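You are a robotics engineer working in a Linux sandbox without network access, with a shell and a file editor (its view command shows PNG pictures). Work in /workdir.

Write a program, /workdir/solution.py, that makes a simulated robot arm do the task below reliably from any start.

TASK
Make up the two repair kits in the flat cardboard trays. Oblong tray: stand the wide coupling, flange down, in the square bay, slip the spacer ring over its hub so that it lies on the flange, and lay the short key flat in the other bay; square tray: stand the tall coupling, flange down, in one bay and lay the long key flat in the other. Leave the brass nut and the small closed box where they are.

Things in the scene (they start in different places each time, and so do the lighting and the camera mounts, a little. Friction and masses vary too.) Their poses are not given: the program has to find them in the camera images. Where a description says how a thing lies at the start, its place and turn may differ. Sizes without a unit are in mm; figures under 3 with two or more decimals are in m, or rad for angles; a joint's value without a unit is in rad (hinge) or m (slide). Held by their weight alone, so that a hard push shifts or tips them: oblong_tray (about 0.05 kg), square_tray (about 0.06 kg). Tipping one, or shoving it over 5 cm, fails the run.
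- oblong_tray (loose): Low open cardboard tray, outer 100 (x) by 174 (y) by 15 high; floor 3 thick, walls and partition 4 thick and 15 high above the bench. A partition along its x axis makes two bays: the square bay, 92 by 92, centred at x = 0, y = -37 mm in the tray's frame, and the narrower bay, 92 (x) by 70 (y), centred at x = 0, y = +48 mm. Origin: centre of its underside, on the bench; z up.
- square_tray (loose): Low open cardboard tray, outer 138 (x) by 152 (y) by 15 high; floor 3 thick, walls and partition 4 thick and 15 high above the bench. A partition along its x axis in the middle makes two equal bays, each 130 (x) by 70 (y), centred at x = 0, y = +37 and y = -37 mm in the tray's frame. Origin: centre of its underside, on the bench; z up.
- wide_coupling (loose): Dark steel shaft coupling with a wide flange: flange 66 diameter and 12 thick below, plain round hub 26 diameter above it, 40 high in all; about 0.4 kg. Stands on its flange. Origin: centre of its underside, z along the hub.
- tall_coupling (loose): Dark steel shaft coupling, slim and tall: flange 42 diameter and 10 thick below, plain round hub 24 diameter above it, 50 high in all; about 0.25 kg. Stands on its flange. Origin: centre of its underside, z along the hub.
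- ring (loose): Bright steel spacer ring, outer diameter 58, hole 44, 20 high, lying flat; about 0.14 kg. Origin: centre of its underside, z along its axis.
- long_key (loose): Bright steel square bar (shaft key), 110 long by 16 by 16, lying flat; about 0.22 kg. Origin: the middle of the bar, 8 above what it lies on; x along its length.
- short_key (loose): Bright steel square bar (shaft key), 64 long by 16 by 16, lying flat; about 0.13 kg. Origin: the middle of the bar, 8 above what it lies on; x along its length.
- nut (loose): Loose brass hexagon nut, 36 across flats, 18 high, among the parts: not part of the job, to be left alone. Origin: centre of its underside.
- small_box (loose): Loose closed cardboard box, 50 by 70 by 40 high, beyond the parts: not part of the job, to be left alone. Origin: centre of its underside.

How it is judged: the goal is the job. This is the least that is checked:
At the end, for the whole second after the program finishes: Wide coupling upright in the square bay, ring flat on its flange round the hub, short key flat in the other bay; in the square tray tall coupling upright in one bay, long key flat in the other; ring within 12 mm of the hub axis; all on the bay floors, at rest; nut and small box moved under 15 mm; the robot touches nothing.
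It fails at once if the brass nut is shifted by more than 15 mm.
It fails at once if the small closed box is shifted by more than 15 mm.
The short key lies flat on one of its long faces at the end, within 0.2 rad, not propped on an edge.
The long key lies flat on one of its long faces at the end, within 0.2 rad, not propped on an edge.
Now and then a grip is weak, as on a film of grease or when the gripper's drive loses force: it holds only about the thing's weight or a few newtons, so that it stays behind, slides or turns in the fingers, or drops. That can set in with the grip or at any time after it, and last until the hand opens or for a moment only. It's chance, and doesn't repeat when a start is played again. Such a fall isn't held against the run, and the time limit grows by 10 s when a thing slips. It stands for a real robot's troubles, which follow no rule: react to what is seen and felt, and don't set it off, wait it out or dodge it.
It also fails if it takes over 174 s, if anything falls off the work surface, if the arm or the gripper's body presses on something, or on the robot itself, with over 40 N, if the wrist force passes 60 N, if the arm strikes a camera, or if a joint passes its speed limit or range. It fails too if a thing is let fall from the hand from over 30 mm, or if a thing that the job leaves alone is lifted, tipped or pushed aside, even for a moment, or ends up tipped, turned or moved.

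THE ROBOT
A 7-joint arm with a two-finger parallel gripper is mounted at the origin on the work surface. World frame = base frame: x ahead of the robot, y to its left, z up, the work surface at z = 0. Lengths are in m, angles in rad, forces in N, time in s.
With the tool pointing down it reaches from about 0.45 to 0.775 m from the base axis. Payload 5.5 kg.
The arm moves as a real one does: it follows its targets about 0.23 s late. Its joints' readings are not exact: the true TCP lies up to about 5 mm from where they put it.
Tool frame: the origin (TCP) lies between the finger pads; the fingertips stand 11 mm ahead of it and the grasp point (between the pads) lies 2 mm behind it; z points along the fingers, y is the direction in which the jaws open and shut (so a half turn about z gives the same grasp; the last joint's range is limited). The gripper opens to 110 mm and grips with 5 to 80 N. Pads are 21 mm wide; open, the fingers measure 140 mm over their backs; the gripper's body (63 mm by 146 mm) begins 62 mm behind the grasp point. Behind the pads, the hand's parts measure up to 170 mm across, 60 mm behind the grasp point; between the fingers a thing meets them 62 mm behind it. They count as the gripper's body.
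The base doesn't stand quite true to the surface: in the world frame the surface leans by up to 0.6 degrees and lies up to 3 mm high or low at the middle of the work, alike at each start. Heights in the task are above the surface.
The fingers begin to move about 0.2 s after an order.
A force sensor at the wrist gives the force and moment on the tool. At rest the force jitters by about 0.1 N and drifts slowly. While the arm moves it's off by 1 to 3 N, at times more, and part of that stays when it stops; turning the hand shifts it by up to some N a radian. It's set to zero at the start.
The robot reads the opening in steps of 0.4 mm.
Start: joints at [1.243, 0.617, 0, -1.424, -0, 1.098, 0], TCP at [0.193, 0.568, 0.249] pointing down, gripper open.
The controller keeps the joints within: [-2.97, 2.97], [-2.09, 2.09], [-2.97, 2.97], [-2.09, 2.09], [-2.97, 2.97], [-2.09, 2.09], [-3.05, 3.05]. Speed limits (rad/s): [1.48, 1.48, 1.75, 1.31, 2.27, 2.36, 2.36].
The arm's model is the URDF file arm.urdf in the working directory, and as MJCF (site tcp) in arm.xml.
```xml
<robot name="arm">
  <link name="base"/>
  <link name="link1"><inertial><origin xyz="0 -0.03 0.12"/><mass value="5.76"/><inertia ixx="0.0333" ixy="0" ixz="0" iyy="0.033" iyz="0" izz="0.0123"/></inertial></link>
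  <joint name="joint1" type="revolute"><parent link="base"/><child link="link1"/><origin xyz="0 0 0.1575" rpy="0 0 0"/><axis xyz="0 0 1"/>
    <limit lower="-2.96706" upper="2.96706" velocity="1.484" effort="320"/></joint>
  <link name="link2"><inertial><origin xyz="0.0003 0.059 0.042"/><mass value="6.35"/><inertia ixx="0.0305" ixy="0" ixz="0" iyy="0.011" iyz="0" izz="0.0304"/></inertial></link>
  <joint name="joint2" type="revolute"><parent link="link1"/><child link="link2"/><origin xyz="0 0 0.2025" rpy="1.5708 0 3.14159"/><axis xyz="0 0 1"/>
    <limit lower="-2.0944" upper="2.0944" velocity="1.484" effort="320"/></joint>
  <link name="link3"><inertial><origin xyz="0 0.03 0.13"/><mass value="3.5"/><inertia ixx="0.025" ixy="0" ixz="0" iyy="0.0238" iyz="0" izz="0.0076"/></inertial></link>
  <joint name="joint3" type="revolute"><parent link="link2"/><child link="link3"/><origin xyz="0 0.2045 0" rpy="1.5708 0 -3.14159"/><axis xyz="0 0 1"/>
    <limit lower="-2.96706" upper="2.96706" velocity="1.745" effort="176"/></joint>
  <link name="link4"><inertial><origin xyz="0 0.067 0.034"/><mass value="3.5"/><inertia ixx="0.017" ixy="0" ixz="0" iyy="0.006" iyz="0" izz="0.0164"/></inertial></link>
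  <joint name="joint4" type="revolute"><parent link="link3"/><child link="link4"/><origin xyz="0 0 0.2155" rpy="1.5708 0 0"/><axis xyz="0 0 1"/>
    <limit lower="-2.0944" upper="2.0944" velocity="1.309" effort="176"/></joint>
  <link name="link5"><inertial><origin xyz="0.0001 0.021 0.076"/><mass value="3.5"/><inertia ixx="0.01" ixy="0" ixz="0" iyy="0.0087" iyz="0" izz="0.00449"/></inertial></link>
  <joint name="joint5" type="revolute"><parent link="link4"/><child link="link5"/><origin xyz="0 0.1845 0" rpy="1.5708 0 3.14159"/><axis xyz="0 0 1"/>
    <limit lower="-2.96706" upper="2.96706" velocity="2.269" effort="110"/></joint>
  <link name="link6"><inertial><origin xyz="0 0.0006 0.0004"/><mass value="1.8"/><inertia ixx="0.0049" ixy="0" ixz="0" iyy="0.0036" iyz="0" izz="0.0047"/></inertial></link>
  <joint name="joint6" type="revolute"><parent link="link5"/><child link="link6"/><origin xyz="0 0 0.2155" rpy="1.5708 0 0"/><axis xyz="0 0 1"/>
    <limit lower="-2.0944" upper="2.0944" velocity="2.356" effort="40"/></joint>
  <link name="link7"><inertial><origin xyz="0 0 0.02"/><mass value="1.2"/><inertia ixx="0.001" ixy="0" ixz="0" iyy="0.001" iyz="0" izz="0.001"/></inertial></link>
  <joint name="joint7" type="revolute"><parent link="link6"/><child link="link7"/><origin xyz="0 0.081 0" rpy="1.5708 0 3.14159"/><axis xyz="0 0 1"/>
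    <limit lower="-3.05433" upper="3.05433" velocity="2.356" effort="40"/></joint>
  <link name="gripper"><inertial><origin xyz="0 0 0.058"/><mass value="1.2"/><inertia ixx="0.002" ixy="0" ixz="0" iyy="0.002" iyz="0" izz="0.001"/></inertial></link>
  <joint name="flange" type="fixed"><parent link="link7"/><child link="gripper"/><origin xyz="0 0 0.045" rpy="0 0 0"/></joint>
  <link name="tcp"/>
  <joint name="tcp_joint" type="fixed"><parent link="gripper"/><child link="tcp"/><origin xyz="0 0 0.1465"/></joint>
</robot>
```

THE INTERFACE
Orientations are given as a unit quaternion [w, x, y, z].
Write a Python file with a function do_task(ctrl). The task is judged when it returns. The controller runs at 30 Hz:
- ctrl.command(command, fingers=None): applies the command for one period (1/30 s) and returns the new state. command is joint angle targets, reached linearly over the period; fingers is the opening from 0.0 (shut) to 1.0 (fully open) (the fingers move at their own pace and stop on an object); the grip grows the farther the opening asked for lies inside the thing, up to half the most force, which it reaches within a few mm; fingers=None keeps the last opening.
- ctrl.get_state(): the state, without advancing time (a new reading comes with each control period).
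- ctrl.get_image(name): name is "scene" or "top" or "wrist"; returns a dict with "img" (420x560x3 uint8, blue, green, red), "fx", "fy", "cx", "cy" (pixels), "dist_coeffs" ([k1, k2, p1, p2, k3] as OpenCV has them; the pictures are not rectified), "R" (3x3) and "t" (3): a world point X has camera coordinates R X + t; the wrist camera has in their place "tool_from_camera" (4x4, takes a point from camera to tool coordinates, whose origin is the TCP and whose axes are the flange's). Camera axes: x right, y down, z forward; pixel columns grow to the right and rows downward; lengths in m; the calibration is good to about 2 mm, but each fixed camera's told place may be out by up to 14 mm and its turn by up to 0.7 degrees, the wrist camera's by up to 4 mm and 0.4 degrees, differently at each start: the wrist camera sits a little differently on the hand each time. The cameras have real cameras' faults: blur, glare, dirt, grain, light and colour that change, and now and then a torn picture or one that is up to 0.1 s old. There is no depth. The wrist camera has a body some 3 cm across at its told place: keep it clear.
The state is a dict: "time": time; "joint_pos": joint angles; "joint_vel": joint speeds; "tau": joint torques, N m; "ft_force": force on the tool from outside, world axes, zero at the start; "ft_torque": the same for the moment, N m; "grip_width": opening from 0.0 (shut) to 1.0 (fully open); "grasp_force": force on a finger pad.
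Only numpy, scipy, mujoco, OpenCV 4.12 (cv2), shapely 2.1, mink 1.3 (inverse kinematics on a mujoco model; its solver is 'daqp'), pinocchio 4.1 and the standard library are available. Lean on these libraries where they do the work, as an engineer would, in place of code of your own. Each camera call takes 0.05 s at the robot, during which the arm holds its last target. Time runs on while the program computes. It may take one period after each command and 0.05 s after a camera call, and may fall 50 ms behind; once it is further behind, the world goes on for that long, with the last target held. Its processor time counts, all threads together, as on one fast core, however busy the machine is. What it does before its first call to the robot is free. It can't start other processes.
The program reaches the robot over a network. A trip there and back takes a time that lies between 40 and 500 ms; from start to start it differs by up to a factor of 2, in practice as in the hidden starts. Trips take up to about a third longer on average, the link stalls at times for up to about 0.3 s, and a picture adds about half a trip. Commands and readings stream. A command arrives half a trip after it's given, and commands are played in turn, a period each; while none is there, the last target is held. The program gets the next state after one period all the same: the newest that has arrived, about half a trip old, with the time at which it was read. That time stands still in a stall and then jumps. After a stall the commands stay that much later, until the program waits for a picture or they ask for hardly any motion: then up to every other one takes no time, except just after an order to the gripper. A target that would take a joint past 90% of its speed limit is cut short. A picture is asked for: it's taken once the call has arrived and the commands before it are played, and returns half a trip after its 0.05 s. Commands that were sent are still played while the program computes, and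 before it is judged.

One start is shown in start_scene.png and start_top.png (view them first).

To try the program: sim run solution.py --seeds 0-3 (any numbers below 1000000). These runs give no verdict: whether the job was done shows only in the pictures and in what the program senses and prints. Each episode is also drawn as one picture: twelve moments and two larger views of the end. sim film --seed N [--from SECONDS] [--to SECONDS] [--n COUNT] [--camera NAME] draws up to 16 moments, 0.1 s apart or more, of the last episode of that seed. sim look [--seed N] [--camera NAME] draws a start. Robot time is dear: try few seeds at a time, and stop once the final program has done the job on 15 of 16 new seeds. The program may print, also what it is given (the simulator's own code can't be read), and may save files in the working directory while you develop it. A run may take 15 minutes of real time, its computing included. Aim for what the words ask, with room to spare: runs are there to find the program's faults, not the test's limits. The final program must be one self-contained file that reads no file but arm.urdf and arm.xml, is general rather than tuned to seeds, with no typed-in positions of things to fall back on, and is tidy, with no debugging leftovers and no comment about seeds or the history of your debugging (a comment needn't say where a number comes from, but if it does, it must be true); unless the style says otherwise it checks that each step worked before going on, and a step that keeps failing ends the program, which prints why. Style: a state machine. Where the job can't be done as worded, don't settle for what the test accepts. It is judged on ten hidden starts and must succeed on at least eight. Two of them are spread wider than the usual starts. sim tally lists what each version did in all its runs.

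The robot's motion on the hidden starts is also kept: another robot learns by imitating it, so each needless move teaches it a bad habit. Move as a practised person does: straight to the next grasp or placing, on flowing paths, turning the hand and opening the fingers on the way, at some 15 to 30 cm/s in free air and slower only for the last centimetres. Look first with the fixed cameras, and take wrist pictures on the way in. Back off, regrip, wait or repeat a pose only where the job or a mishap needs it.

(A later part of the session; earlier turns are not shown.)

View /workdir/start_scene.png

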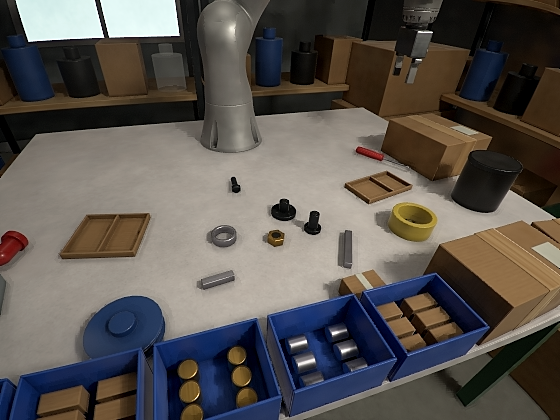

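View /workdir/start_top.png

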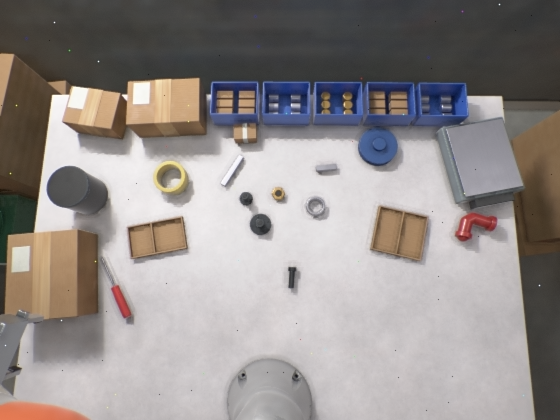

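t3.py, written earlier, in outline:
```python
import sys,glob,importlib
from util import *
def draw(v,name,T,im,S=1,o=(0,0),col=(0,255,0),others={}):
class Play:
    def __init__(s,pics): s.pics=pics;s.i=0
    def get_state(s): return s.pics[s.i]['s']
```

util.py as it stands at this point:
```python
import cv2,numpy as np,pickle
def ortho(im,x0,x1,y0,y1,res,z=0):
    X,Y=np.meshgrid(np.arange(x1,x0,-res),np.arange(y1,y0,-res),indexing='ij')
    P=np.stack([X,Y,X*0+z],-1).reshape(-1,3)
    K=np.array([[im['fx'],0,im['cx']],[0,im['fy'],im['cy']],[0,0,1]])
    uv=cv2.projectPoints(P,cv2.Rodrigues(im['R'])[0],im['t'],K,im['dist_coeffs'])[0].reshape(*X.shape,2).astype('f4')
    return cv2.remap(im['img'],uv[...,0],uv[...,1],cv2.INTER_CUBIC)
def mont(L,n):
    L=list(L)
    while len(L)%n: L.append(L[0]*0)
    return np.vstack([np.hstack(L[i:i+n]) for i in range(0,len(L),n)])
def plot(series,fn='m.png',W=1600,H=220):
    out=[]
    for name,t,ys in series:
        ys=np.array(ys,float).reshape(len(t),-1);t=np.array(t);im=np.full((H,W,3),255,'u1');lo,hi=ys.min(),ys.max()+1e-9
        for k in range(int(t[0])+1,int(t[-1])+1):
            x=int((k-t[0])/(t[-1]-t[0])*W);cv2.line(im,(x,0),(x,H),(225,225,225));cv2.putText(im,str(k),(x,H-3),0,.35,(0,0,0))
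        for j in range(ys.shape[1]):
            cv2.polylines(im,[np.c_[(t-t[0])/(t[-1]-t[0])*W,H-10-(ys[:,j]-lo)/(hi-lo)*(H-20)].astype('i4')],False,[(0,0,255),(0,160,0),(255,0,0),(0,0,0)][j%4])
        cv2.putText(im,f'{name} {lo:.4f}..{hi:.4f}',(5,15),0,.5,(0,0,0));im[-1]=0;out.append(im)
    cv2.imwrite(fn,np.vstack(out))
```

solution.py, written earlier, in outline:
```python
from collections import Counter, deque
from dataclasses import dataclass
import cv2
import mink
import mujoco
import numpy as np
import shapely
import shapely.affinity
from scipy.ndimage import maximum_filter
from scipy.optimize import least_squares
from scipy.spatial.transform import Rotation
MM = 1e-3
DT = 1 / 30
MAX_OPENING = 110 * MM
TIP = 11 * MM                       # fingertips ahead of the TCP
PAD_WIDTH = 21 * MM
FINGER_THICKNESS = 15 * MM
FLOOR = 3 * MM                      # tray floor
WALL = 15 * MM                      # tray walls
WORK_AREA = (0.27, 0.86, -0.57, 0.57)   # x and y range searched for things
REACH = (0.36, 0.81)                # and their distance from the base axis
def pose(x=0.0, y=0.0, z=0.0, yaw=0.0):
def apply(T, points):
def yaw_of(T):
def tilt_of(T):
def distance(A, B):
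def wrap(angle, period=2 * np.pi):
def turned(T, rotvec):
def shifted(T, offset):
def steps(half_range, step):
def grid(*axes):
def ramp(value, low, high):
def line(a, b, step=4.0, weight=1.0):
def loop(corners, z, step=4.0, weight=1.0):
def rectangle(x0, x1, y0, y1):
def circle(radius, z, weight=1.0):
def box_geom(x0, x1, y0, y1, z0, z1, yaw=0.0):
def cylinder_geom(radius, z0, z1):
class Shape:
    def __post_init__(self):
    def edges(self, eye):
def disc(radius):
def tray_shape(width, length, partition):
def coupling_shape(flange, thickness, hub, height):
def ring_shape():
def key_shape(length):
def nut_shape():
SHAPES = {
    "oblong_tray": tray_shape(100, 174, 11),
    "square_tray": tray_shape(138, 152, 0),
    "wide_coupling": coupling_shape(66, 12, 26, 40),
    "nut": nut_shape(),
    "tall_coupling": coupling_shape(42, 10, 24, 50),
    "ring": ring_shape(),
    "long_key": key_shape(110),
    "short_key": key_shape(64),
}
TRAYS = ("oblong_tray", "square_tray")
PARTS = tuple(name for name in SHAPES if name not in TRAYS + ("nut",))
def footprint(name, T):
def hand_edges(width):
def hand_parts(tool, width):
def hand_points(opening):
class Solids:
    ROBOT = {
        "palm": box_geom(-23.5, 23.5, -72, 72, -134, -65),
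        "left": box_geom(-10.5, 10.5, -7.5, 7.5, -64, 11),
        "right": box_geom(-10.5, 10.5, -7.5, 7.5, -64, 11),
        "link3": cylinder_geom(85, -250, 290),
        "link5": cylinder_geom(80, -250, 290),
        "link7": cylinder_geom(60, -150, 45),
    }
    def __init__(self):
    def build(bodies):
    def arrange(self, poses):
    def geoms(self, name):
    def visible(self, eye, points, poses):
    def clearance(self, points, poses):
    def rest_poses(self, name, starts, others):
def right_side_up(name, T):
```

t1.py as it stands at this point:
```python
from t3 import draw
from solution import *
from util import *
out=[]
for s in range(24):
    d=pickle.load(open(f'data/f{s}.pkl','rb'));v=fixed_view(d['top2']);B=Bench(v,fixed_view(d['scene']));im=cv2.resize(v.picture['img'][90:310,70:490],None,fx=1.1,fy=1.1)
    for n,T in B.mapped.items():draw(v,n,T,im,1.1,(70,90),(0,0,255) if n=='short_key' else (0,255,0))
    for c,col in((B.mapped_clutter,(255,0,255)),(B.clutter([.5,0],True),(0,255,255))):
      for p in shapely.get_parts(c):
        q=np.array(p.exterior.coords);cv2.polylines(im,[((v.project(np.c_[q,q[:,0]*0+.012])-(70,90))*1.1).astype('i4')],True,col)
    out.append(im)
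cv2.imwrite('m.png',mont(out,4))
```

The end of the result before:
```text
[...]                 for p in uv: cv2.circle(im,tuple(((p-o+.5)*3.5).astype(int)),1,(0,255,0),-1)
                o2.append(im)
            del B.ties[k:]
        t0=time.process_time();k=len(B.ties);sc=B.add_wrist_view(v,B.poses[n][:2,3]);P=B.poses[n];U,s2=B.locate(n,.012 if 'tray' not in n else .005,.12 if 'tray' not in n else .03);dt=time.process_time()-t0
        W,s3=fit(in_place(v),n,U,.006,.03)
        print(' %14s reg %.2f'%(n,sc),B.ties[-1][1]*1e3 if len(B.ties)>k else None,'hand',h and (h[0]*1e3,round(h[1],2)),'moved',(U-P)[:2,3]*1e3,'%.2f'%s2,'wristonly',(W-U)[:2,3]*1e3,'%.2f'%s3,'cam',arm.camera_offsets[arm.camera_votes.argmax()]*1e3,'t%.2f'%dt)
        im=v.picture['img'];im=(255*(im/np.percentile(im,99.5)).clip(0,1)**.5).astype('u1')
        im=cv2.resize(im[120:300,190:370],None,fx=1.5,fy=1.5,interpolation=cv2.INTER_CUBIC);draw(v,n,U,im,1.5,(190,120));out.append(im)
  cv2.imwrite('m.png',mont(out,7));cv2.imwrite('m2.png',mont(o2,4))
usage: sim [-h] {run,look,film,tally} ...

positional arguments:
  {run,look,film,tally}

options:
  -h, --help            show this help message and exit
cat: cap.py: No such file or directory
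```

```bash
cd /workdir && cat cap1.py; head -20 data/cap1.log; sim look -h; sim run -h
```

```text
import numpy as np, pickle, time, os, glob
def do_task(ctrl):
    out={n:ctrl.get_image(n) for n in ['top','scene']}
    out['top2']=ctrl.get_image('top')
    print(ctrl.get_state()['time'])
    pickle.dump(out,open('data/fix_%d.pkl'%int(abs(out['top']['t'][0])*1e7),'wb'))
    print(int(abs(out['top']['t'][0])*1e7))
seed 0: ran (2.05 s)   printed:     0.6833     298571 seed 1: ran (2.12 s)   printed:     0.7417     106957 seed 2: ran (2.29 s)   printed:     0.9     417286 seed 3: ran (2.25 s)   printed:     0.8667     284842 seed 4: ran (2.07 s)   printed:     0.7083     638177 seed 5: ran (2.13 s)   printed:     0.7583     224094 seed 6: ran (2.1 s)   printed:     0.7333     489672 seed 7: ran (2.17 s)   printed:     0.7917     779783 seed 8: ran (2.16 s)   printed:     0.7833     605459 seed 9: ran (1.92 s)   printed:     0.575     31230 seed 10: ran (2.02 s)   printed:     0.6667     503345 seed 11: ran (2.04 s)   printed:     0.675     115065 seed 12: ran (2.12 s)   printed:     0.7417     283994 seed 13: ran (2.31 s)   printed:     0.9167     104618 seed 14: ran (2.16 s)   printed:     0.7833     392927 seed 15: ran (2.01 s)   printed:     0.65     170209 seed 16: ran (2.12 s)   printed:     0.7417     833093 seed 17: ran (2.19 s)   printed:     0.8083     91217 seed 18: ran (2.0 s)   printed:     0.6417     215384 seed 19: ran (1.99 s)   printed:     0.6333     299884 seed 20: ran (2.13 s)   printed:     0.7583     538761 seed 21: ran (2.07 s)   printed:     0.7083     225292 seed 22: ran (1.99 s)   printed:     0.6333     527722 seed 23: ran (1.97 s)   printed:     0.6083     425487 24 run usage: sim look [-h] [--seed SEED] [--camera CAMERA]

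options:
  -h, --help       show this help message and exit
  --seed SEED
  --camera CAMERA
usage: sim run [-h] [--seeds SEEDS] [--film] program

positional arguments:
  program

options:
  -h, --help     show this help message and exit
  --seeds SEEDS
  --film
```

```bash
cd /workdir && cat > cap.sh <<'E'
for r in "$@"; do sim run cap1.py --seeds $r > data/cap.log 2>&1
python - <<'P'
import re,os
t=open('data/cap.log').read()
for s,tag in re.findall(r'seed (\d+): ran.*?printed:\s+\S+\s+(\d+)',t,re.S): os.rename(f'data/fix_{tag}.pkl',f'data/f{s}.pkl');print(s,tag,end='; ')
P
done
E
sh cap.sh 100-103 24-39
cat > t1.py <<'E'
from t3 import draw
from solution import *
from util import *
import sys
out=[]
for s in eval(sys.argv[1]):
    d=pickle.load(open(f'data/f{s}.pkl','rb'));v=fixed_view(d[sys.argv[2] if len(sys.argv)>2 else 'top']);B=Bench(v,fixed_view(d['scene']));S=1.5;im=cv2.resize(v.picture['img'][130:310,110:450],None,fx=S,fy=S)
    for n,T in B.mapped.items():draw(v,n,T,im,S,(110,130),{'short_key':(0,0,255),'long_key':(255,0,0),'tall_coupling':(0,255,255)}.get(n,(0,255,0)))
    cv2.putText(im,str(s),(5,20),0,.7,(0,0,255),2)
    out.append(im)
cv2.imwrite('m.png',mont(out,4))
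E
python t1.py "[*range(100,104),*range(24,40)]"
```

View /workdir/m.png

```text
100 490006; 101 200980; 102 228249; 103 91432; 24 80448; 25 210870; 26 229428; 27 323145; 28 106247; 29 24886; 30 418438; 31 298684; 32 15612; 33 255039; 34 490447; 35 162131; 36 591979; 37 64934; 38 128576; 39 360457;
```

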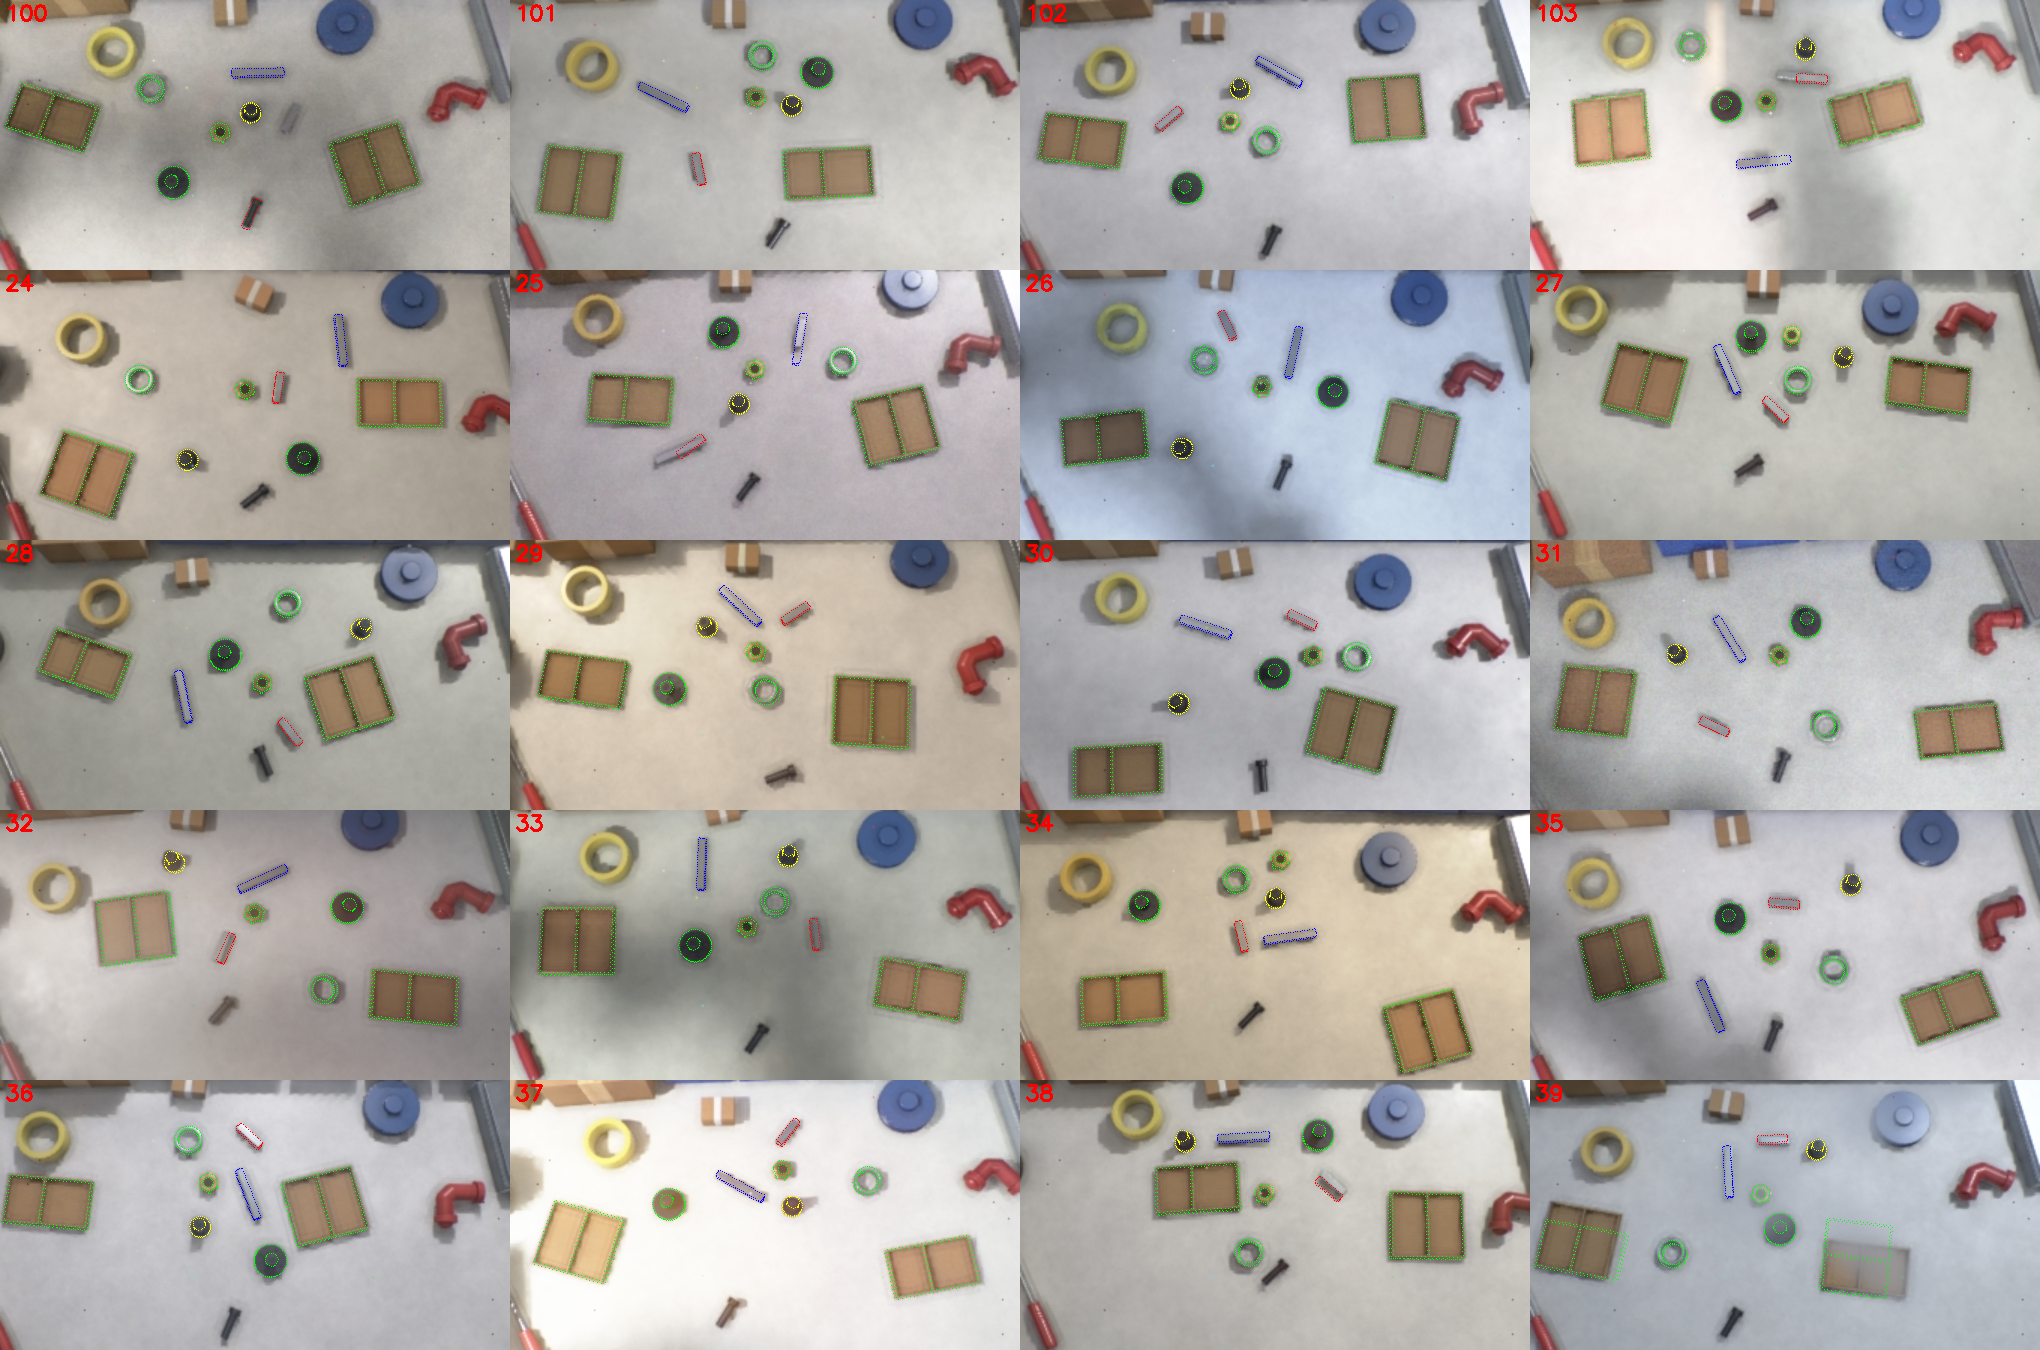

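```bash
cd /workdir && cat > t16.py <<'E'
from solution import *
from util import *
import sys
out=[]
for s in eval(sys.argv[1]):
    d=pickle.load(open(f'data/f{s}.pkl','rb'))
    out.append(np.hstack([ortho(d[k],.33,.82,-.5,.5,.001,.012) for k in('top','scene')]))
cv2.imwrite('m.png',np.vstack(out))
E
python t16.py "[100,103,25,38,39]"
```

View /workdir/m.png

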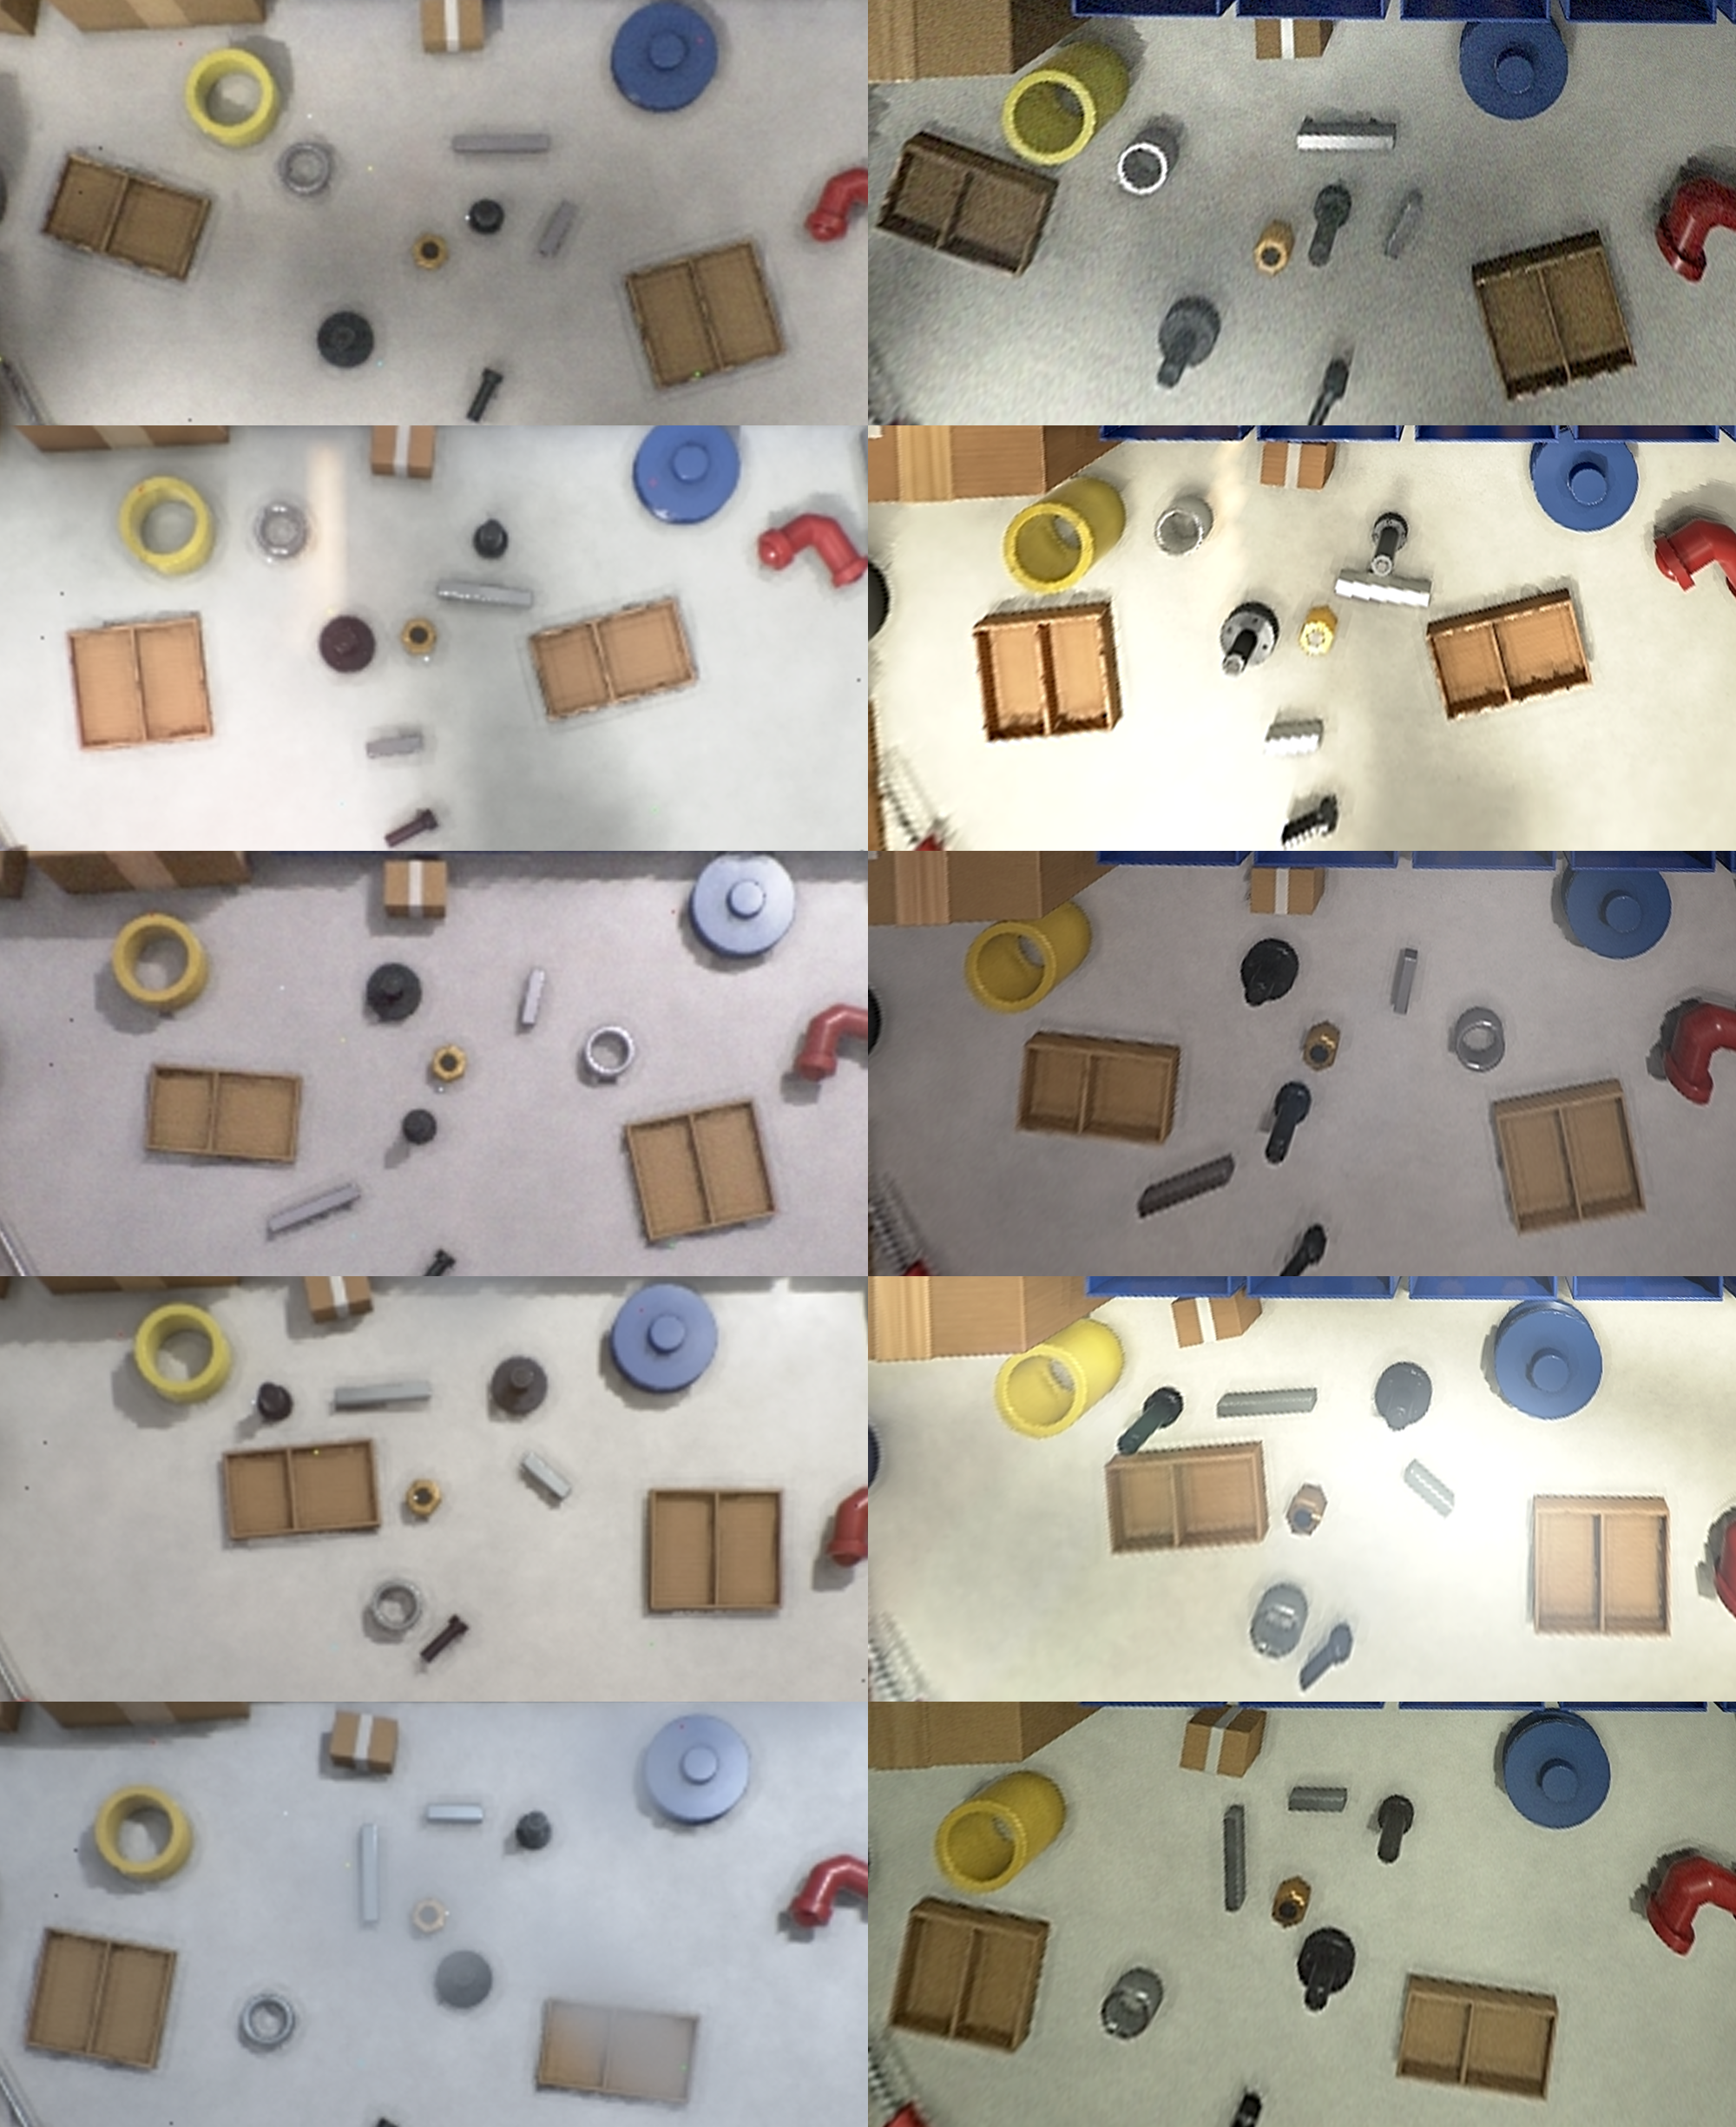

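```bash
cd /workdir && cat > t17.py <<'E'
# ground truth for the saved starts
from t3 import draw
from solution import *
from util import *
GT={}
def px(u,v,row): # from the 1736-wide montage of t16
    k=2000/1736;return .82-(v*k-490*row)*.001,.5-u*k*.001
for s in [*range(40),*range(100,104)]:
    d=pickle.load(open(f'data/f{s}.pkl','rb'));top=fixed_view(d['top2' if s<24 else 'top']);sc=fixed_view(d['scene']);B=Bench(top,sc);M=dict(B.mapped)
    def re(n,u,v,row,yaws,S):
        M[n]=max((fit(in_place(*S),n,pose(*px(u,v,row),0,a),.008,.15) for a in yaws),key=lambda r:r[1])[0]
    Y=np.arange(12)*np.pi/12
    if s==100:re('short_key',556,228,0,Y,(top,sc))
    if s==103:re('long_key',485,593,1,Y,(top,sc));re('short_key',394,743,1,Y,(top,sc))
    if s==25:re('long_key',314,1207,2,Y,(top,sc));re('short_key',532,996,2,Y,(top,sc))
    if s==38:re('short_key',546,1475,3,Y,(top,sc))
    if s==39:re('square_tray',101,1997,4,Y,(top,));re('oblong_tray',617,2050,4,[0],(top,))
    GT[s]=M
pickle.dump(GT,open('data/gt.pkl','wb'))
out=[]
for s in (100,103,25,38,39):
    v=fixed_view(pickle.load(open(f'data/f{s}.pkl','rb'))['top']);S=2.5;im=cv2.resize(v.picture['img'][130:310,110:450],None,fx=S,fy=S)
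    for n,T in GT[s].items():draw(v,n,T,im,S,(110,130),{'short_key':(0,0,255),'long_key':(255,0,0)}.get(n,(0,255,0)))
    out.append(im)
cv2.imwrite('m.png',mont(out,2))
E
python t17.py
```

View /workdir/m.png

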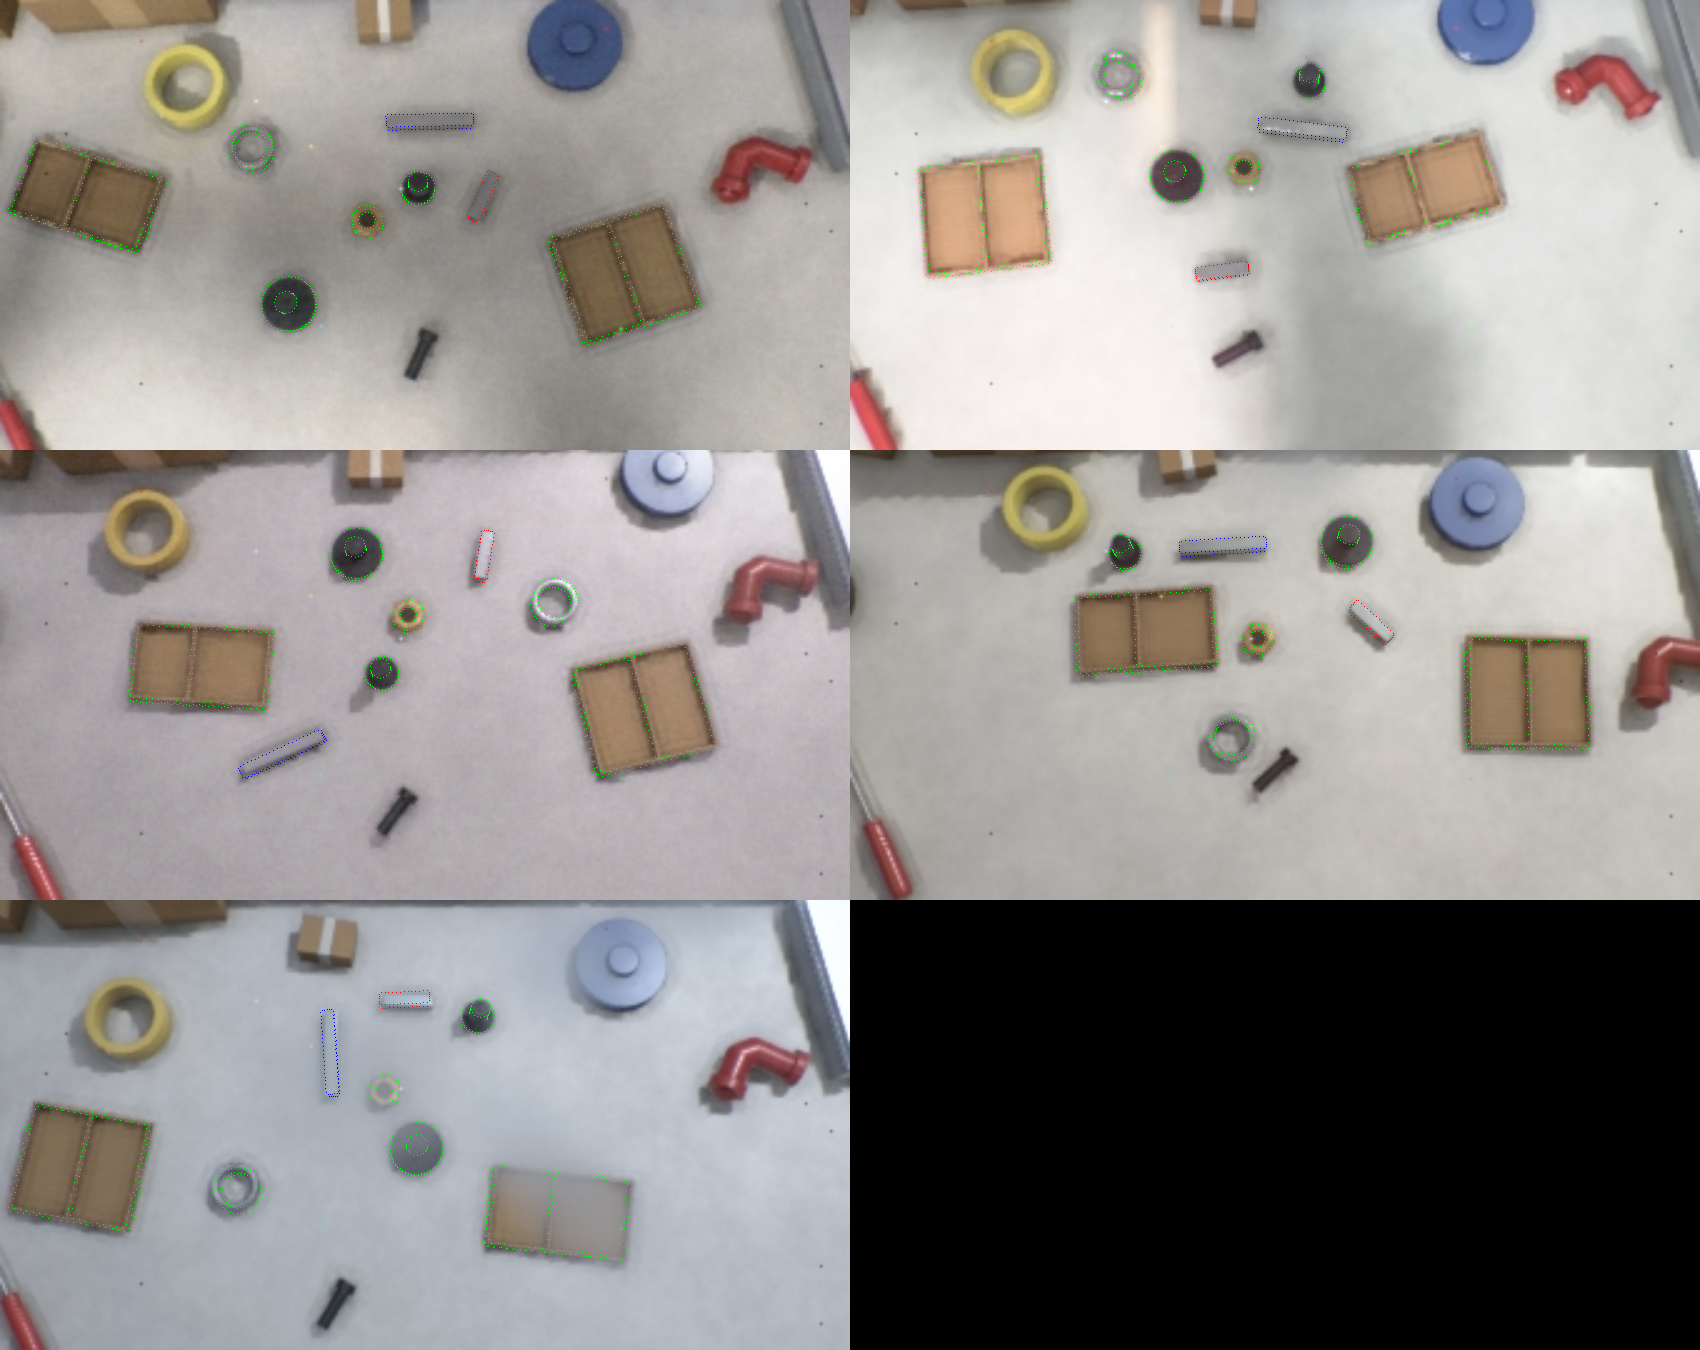

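```bash
cd /workdir && nproc; cat > t18.py <<'E'
from solution import *
from util import *
import multiprocessing as mp,time
GT=pickle.load(open('data/gt.pkl','rb'))
def ok(n,T,G):
    sy=SHAPES[n].symmetry
    return distance(T,G)<.006 and (n=='nut' or not sy or abs(wrap(yaw_of(T)-yaw_of(G),np.pi))<.15)
def one(a):
    s,k=a;d=pickle.load(open(f'data/f{s}.pkl','rb'));top=fixed_view(d[k]);sc=fixed_view(d['scene']);G=GT[s]
    B=Bench.__new__(Bench);B.scene=sc
    L=[(G[n][:3,3],fit(in_place(sc),n,G[n],.044,.03)[0][:3,3]) for n in list(SHAPES)[:3]];B.align_scene(*np.array(L).transpose(1,0,2))
    plans=[Plan(top),Plan(sc)];taken=shapely.union_all([footprint(n,G[n]).buffer(.012) for n in TRAYS]);rows=[]
    for n in list(SHAPES)[2:]:
        yaws = np.arange(18) * np.pi / 18 if SHAPES[n].symmetry >= np.pi else [0.0]
        F=[p.fill(n,yaws,True) for p in plans];fill=np.mean(F,0);best,which=fill.max(0),fill.argmax(0)
        peaks = np.argwhere((best == maximum_filter(best, 11)) & (best > 0.0))
        found = [(pose(*plans[0].points[i, j, :2], 0.0, yaws[which[i, j]]), best[i, j],i,j) for i, j in peaks[np.argsort(-best[tuple(peaks.T)])]]
        found=[f for f in found if not taken.intersects(shapely.Point(f[0][:2,3]))][:8]
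        for r,(T,f,i,j) in enumerate(found+[(G[n],-1,0,0)]):
            T,sco=fit(in_place(top,sc),n,T,.016,.2)
            e=[float(v.match(v.seen_edges(n,T)[0],T,np.zeros((1,3)))[0]) if v.seen_edges(n,T)[1]>0 else 0 for v in(top,sc)]
            c=[v.colour_score(n,T,{}) for v in(top,sc)]
            on=[m for m in G if footprint(m,G[m]).intersects(footprint(n,T))]
            rows.append(dict(s=s,k=k,n=n,r=r if f>=0 else -1,T=T,f=f,e=e,c=c,ok=ok(n,T,G[n]),on=on,sc=sco))
    return rows,sc.world_from_camera
if __name__=='__main__':
    A=[(s,k) for s in GT for k in('top','top2')]
    R=mp.Pool().map(one,A);pickle.dump((A,R),open('data/cand.pkl','wb'))
    for n in list(SHAPES)[2:]:
        rk=[]
        for rows,_ in R:
            g=[x['r'] for x in rows if x['n']==n and x['ok'] and x['r']>=0];rk.append(min(g) if g else 9)
        print(n,np.bincount(rk),[a for a,r in zip(A,rk) if r>2])
    for a,(rows,_) in zip(A,R):
        if a[1]=='top' and a[0] in(100,103,25,38):
            for x in rows:
                if 'key' in x['n'] and (x['r']<4 or x['ok']):print(a[0],x['n'],x['r'],'f%.2f'%x['f'],np.round(x['e'],2),np.round(x['c'],2),x['ok'],x['on'],x['T'][:2,3].round(2))
E
time python t18.py
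```

```text
4
wide_coupling [86  2] []
nut [88] []
tall_coupling [88] []
ring [77  5  0  0  0  0  0  0  0  6] [(20, 'top'), (20, 'top2'), (38, 'top'), (38, 'top2'), (39, 'top'), (39, 'top2')]
long_key [75  9  0  1  1  2] [(25, 'top'), (25, 'top2'), (103, 'top'), (103, 'top2')]
short_key [63 11  4  3  5  0  0  0  0  2] [(11, 'top'), (11, 'top2'), (22, 'top'), (22, 'top2'), (23, 'top'), (23, 'top2'), (38, 'top'), (38, 'top2'), (100, 'top'), (100, 'top2')]
25 long_key 0 f0.59 [0.15 0.24] [0.99 1.  ] False ['short_key'] [ 0.64 -0.11]
25 long_key 1 f0.42 [0.04 0.16] [0.9 1. ] False ['ring'] [ 0.58 -0.22]
25 long_key 2 f0.40 [0.04 0.09] [1. 1.] False ['ring'] [ 0.59 -0.17]
25 long_key 3 f0.39 [0.04 0.08] [1. 1.] False ['ring'] [ 0.6  -0.17]
25 long_key 4 f0.39 [0.17 0.41] [1.   0.14] True ['long_key'] [0.41 0.14]
25 long_key -1 f-1.00 [0.17 0.4 ] [1.   0.15] True ['long_key'] [0.41 0.14]
25 short_key 0 f0.78 [0.31 0.36] [1. 1.] True ['short_key'] [ 0.65 -0.11]
25 short_key 1 f0.64 [0.08 0.09] [1. 1.] False [] [ 0.56 -0.23]
25 short_key 2 f0.62 [0.21 0.1 ] [0.69 1.  ] False ['ring'] [ 0.56 -0.19]
25 short_key 3 f0.59 [0.12 0.15] [1. 1.] False ['ring'] [ 0.61 -0.18]
25 short_key -1 f-1.00 [0.31 0.36] [1. 1.] True ['short_key'] [ 0.65 -0.11]
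38 long_key 0 f0.73 [0.41 0.4 ] [1. 1.] True ['long_key'] [0.69 0.06]
38 long_key 1 f0.50 [0.38 0.15] [0.44 0.8 ] False [] [0.38 0.01]
38 long_key 2 f0.46 [0.33 0.07] [0.76 1.  ] False ['short_key'] [ 0.59 -0.1 ]
38 long_key 3 f0.45 [0.28 0.09] [0.77 1.  ] False ['short_key'] [ 0.56 -0.14]
38 long_key -1 f-1.00 [0.41 0.4 ] [1. 1.] True ['long_key'] [0.69 0.06]
38 short_key 0 f0.71 [0.56 0.13] [0.57 1.  ] False ['short_key'] [ 0.58 -0.12]
38 short_key 1 f0.67 [0.36 0.27] [1. 1.] False ['long_key'] [0.69 0.04]
38 short_key 2 f0.64 [ 0.2  -0.03] [0.94 0.93] False ['ring'] [0.43 0.08]
38 short_key 3 f0.56 [0.33 0.33] [1. 1.] False ['long_key'] [0.68 0.08]
38 short_key -1 f-1.00 [0.56 0.14] [0.58 1.  ] False ['short_key'] [ 0.58 -0.12]
100 long_key 0 f0.77 [0.35 0.35] [1. 1.] True ['long_key'] [ 0.66 -0.08]
100 long_key 1 f0.53 [0.14 0.1 ] [0.89 1.  ] False ['short_key'] [ 0.54 -0.13]
100 long_key 2 f0.51 [0.3  0.14] [0.41 0.79] False [] [ 0.39 -0.06]
100 long_key 3 f0.47 [0.07 0.07] [0.94 1.  ] False ['ring'] [0.61 0.13]
100 long_key -1 f-1.00 [0.35 0.35] [1. 1.] True ['long_key'] [ 0.66 -0.08]
100 short_key 0 f0.70 [0.3  0.33] [1. 1.] False ['long_key'] [ 0.66 -0.05]
100 short_key 1 f0.66 [0.11 0.11] [0.81 1.  ] False ['ring'] [0.61 0.15]
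100 short_key 2 f0.65 [0.26 0.3 ] [1. 1.] False ['long_key'] [ 0.66 -0.1 ]
100 short_key 3 f0.62 [0.17 0.06] [0.89 1.  ] False ['ring'] [0.62 0.13]
100 short_key 4 f0.62 [0.19 0.18] [0.88 1.  ] True ['short_key'] [ 0.56 -0.14]
100 short_key -1 f-1.00 [0.19 0.19] [0.89 1.  ] True ['short_key'] [ 0.56 -0.14]
103 long_key 0 f0.62 [0.18 0.1 ] [1. 1.] False [] [0.74 0.12]
103 long_key 1 f0.54 [0.23 0.19] [1. 1.] False ['short_key'] [0.45 0.02]
103 long_key 2 f0.51 [0.21 0.19] [1. 1.] False ['short_key'] [0.45 0.07]
103 long_key 3 f0.46 [0.02 0.09] [0.97 1.  ] False ['ring'] [0.7  0.14]
103 long_key 5 f0.43 [0.29 0.5 ] [1. 1.] True ['long_key'] [ 0.63 -0.06]
103 long_key -1 f-1.00 [0.28 0.51] [1. 1.] True ['long_key'] [ 0.63 -0.06]
103 short_key 0 f0.78 [0.35 0.37] [1. 1.] True ['short_key'] [0.45 0.05]
103 short_key 1 f0.69 [0.17 0.09] [1. 1.] False [] [0.77 0.1 ]
103 short_key 2 f0.54 [0.05 0.1 ] [0.97 1.  ] False ['ring'] [0.68 0.15]
103 short_key 3 f0.52 [0.13 0.09] [0.93 0.99] False ['ring'] [0.7  0.17]
103 short_key -1 f-1.00 [0.35 0.37] [1. 1.] True ['short_key'] [0.45 0.05]

real	0m33.747s
user	2m3.643s
sys	0m0.904s
```

```bash
cd /workdir && cat > t19.py <<'E'
from solution import *
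from util import *
from t18 import ok,GT
import multiprocessing as mp,time
A,R=pickle.load(open('data/cand.pkl','rb'));CAM={a:r[1] for a,r in zip(A,R)}
def outline(self,name,yaws):
    sh=SHAPES[name];pts=self.points*(1,1,0)+(0,0,sh.height)
    field=cv2.GaussianBlur(edge_field(sample(self.view.log,self.view.project(pts))),(0,0),.6)
    e=np.vstack(sh.fixed_edges);e=e[e[:,2]>sh.height-1e-4];w=np.linalg.norm(e[:,3:5],axis=1)*e[:,6];w/=w[w>0].sum()
    out=[];f=cv2.split(field)
    for y in yaws:
        cells=np.round(apply(pose(yaw=y),e[:,:3])[:,:2]/self.CELL).astype(int);h=np.abs(cells).max();a=2*(np.arctan2(e[:,4],e[:,3])+y)
        r=0
        for img,ww in zip(f,(w*np.cos(a),-w*np.sin(a))):
            k=np.zeros((2*h+1,2*h+1),'f4');np.add.at(k,tuple(cells.T+h),ww);r=r+cv2.filter2D(img,-1,k)
        out.append(r)
    return np.array(out)*self.allowed
def one(a):
    s,k=a;d=pickle.load(open(f'data/f{s}.pkl','rb'));top=fixed_view(d[k]);sc=fixed_view(d['scene']);G=GT[s];sc.place(CAM[a])
    plans=[Plan(top),Plan(sc)];res={}
    for n in SHAPES:
        t0=time.process_time()
        yaws = np.arange(30) * np.pi / 30 if SHAPES[n].symmetry >= np.pi else [0.0]
        O=[outline(p,n,yaws) for p in plans];t1=time.process_time();F=[p.fill(n,yaws,True) for p in plans]
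        taken=shapely.union_all([footprint(m,G[m]).buffer(.012) for m in TRAYS if n not in TRAYS])
        o=np.mean(O,0);f=np.mean(F,0).clip(0)
        V={'o':o,'of':o*f,'o(f+.3)':o*(f+.3),'oo':O[0].clip(0)*O[1].clip(0),'oof':np.sqrt(O[0].clip(0)*O[1].clip(0))*(f+.3),'top':O[0]*(F[0].clip(0)+.3)}
        for vn,v in V.items():
            best,which=v.max(0),v.argmax(0);peaks=np.argwhere((best==maximum_filter(best,11))&(best>0));pk=peaks[np.argsort(-best[tuple(peaks.T)])][:40]
            found=[pose(*plans[0].points[i,j,:2],0,yaws[which[i,j]]) for i,j in pk];found=[T for T in found if not (n not in TRAYS and taken.intersects(shapely.Point(T[:2,3])))][:9]
            g=[r for r,T in enumerate(found) if distance(T,G[n])<.012 and(len(yaws)==1 or abs(wrap(yaw_of(T)-yaw_of(G[n]),np.pi))<.2)]
            res[n,vn]=g[0] if g else 9
        res[n,'t']=t1-t0
    return res
if __name__=='__main__':
    Q=mp.Pool().map(one,A)
    for key in Q[0]:
        if key[1]=='t':print(key,np.mean([q[key] for q in Q]));continue
        rk=[q[key] for q in Q];print(key,np.bincount(rk),sorted({a[0] for a,r in zip(A,rk) if r>1}))
E
time python t19.py
```

```text
('oblong_tray', 'o') [88] []
('oblong_tray', 'of') [88] []
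('oblong_tray', 'o(f+.3)') [88] []
('oblong_tray', 'oo') [88] []
('oblong_tray', 'oof') [88] []
('oblong_tray', 'top') [86  2] []
('oblong_tray', 't') 0.5341077629545448
('square_tray', 'o') [88] []
('square_tray', 'of') [88] []
('square_tray', 'o(f+.3)') [88] []
('square_tray', 'oo') [88] []
('square_tray', 'oof') [88] []
('square_tray', 'top') [88] []
('square_tray', 't') 0.5316951238295451
('wide_coupling', 'o') [ 3 10  8  9 11  6  7 10  4 20] [0, 1, 2, 3, 5, 6, 7, 8, 10, 11, 12, 13, 14, 15, 16, 17, 18, 20, 21, 22, 23, 24, 25, 26, 27, 28, 29, 30, 31, 32, 34, 36, 37, 38, 39, 100, 101, 102, 103]
('wide_coupling', 'of') [84  4] []
('wide_coupling', 'o(f+.3)') [77 10  1] [1]
('wide_coupling', 'oo') [ 5 10  6 10 15  7  8  3  7 17] [0, 1, 2, 3, 5, 6, 7, 8, 10, 11, 12, 13, 14, 15, 16, 17, 18, 19, 21, 22, 23, 24, 25, 26, 27, 28, 29, 30, 32, 34, 36, 37, 38, 39, 100, 101, 102, 103]
('wide_coupling', 'oof') [71 13  2  0  0  2] [1, 29]
('wide_coupling', 'top') [13 23 21 19  6  1  0  1  0  4] [0, 1, 3, 5, 6, 8, 10, 13, 14, 15, 16, 19, 20, 21, 22, 25, 26, 27, 28, 29, 32, 36, 37, 38, 39, 102, 103]
('wide_coupling', 't') 0.01198239711363625
('nut', 'o') [88] []
('nut', 'of') [88] []
('nut', 'o(f+.3)') [88] []
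('nut', 'oo') [88] []
('nut', 'oof') [88] []
('nut', 'top') [88] []
('nut', 't') 0.024131439261362672
('tall_coupling', 'o') [56 17  2  1  5  3  0  1  1  2] [0, 5, 14, 20, 30, 32, 35, 103]
('tall_coupling', 'of') [87  1] []
('tall_coupling', 'o(f+.3)') [85  3] []
('tall_coupling', 'oo') [70  9  3  4  1  1] [14, 20, 32, 35, 103]
('tall_coupling', 'oof') [88] []
('tall_coupling', 'top') [21 67] []
('tall_coupling', 't') 0.011698474204545712
('ring', 'o') [86  2] []
('ring', 'of') [86  2] []
('ring', 'o(f+.3)') [86  2] []
('ring', 'oo') [86  2] []
('ring', 'oof') [86  2] []
('ring', 'top') [54 22  4  0  0  0  0  0  0  8] [12, 15, 21, 25, 27, 28]
('ring', 't') 0.023617331659091422
('long_key', 'o') [73 13  0  0  0  0  0  0  0  2] [6]
('long_key', 'of') [81  0  0  0  0  0  0  0  0  7] [0, 6, 20, 28]
('long_key', 'o(f+.3)') [83  0  0  0  0  0  0  0  0  5] [0, 6, 28]
('long_key', 'oo') [76  8  1  0  1  0  0  0  0  2] [6, 11, 31]
('long_key', 'oof') [84  0  0  0  0  0  0  0  0  4] [0, 6]
('long_key', 'top') [64  0  0  0  0  0  0  0  0 24] [3, 6, 7, 11, 12, 15, 22, 23, 24, 27, 28, 39, 103]
('long_key', 't') 0.40261682610227295
('short_key', 'o') [32 21  9 10  4  3  1  0  0  8] [3, 4, 6, 8, 11, 12, 14, 16, 19, 20, 22, 23, 31, 32, 33, 34, 35, 38, 100]
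('short_key', 'of') [67  2 12  1  0  0  0  0  0  6] [5, 8, 11, 22, 23, 27, 33, 35, 38, 100]
('short_key', 'o(f+.3)') [69  5 10  2  0  0  0  0  0  2] [11, 22, 23, 33, 35, 38, 100]
('short_key', 'oo') [34 22 11  7  7  1  1  1  2  2] [3, 4, 6, 8, 11, 12, 14, 16, 22, 23, 31, 32, 33, 34, 38, 100]
('short_key', 'oof') [67  6  8  4  0  0  0  0  0  3] [8, 11, 22, 23, 33, 35, 38, 100]
('short_key', 'top') [53  0  7  0  0  0  0  0  0 28] [3, 7, 11, 12, 21, 22, 23, 24, 25, 27, 28, 33, 34, 36, 37, 38, 39, 100]
('short_key', 't') 0.3911793950795461

real	1m45.007s
user	6m11.856s
sys	0m6.817s
```

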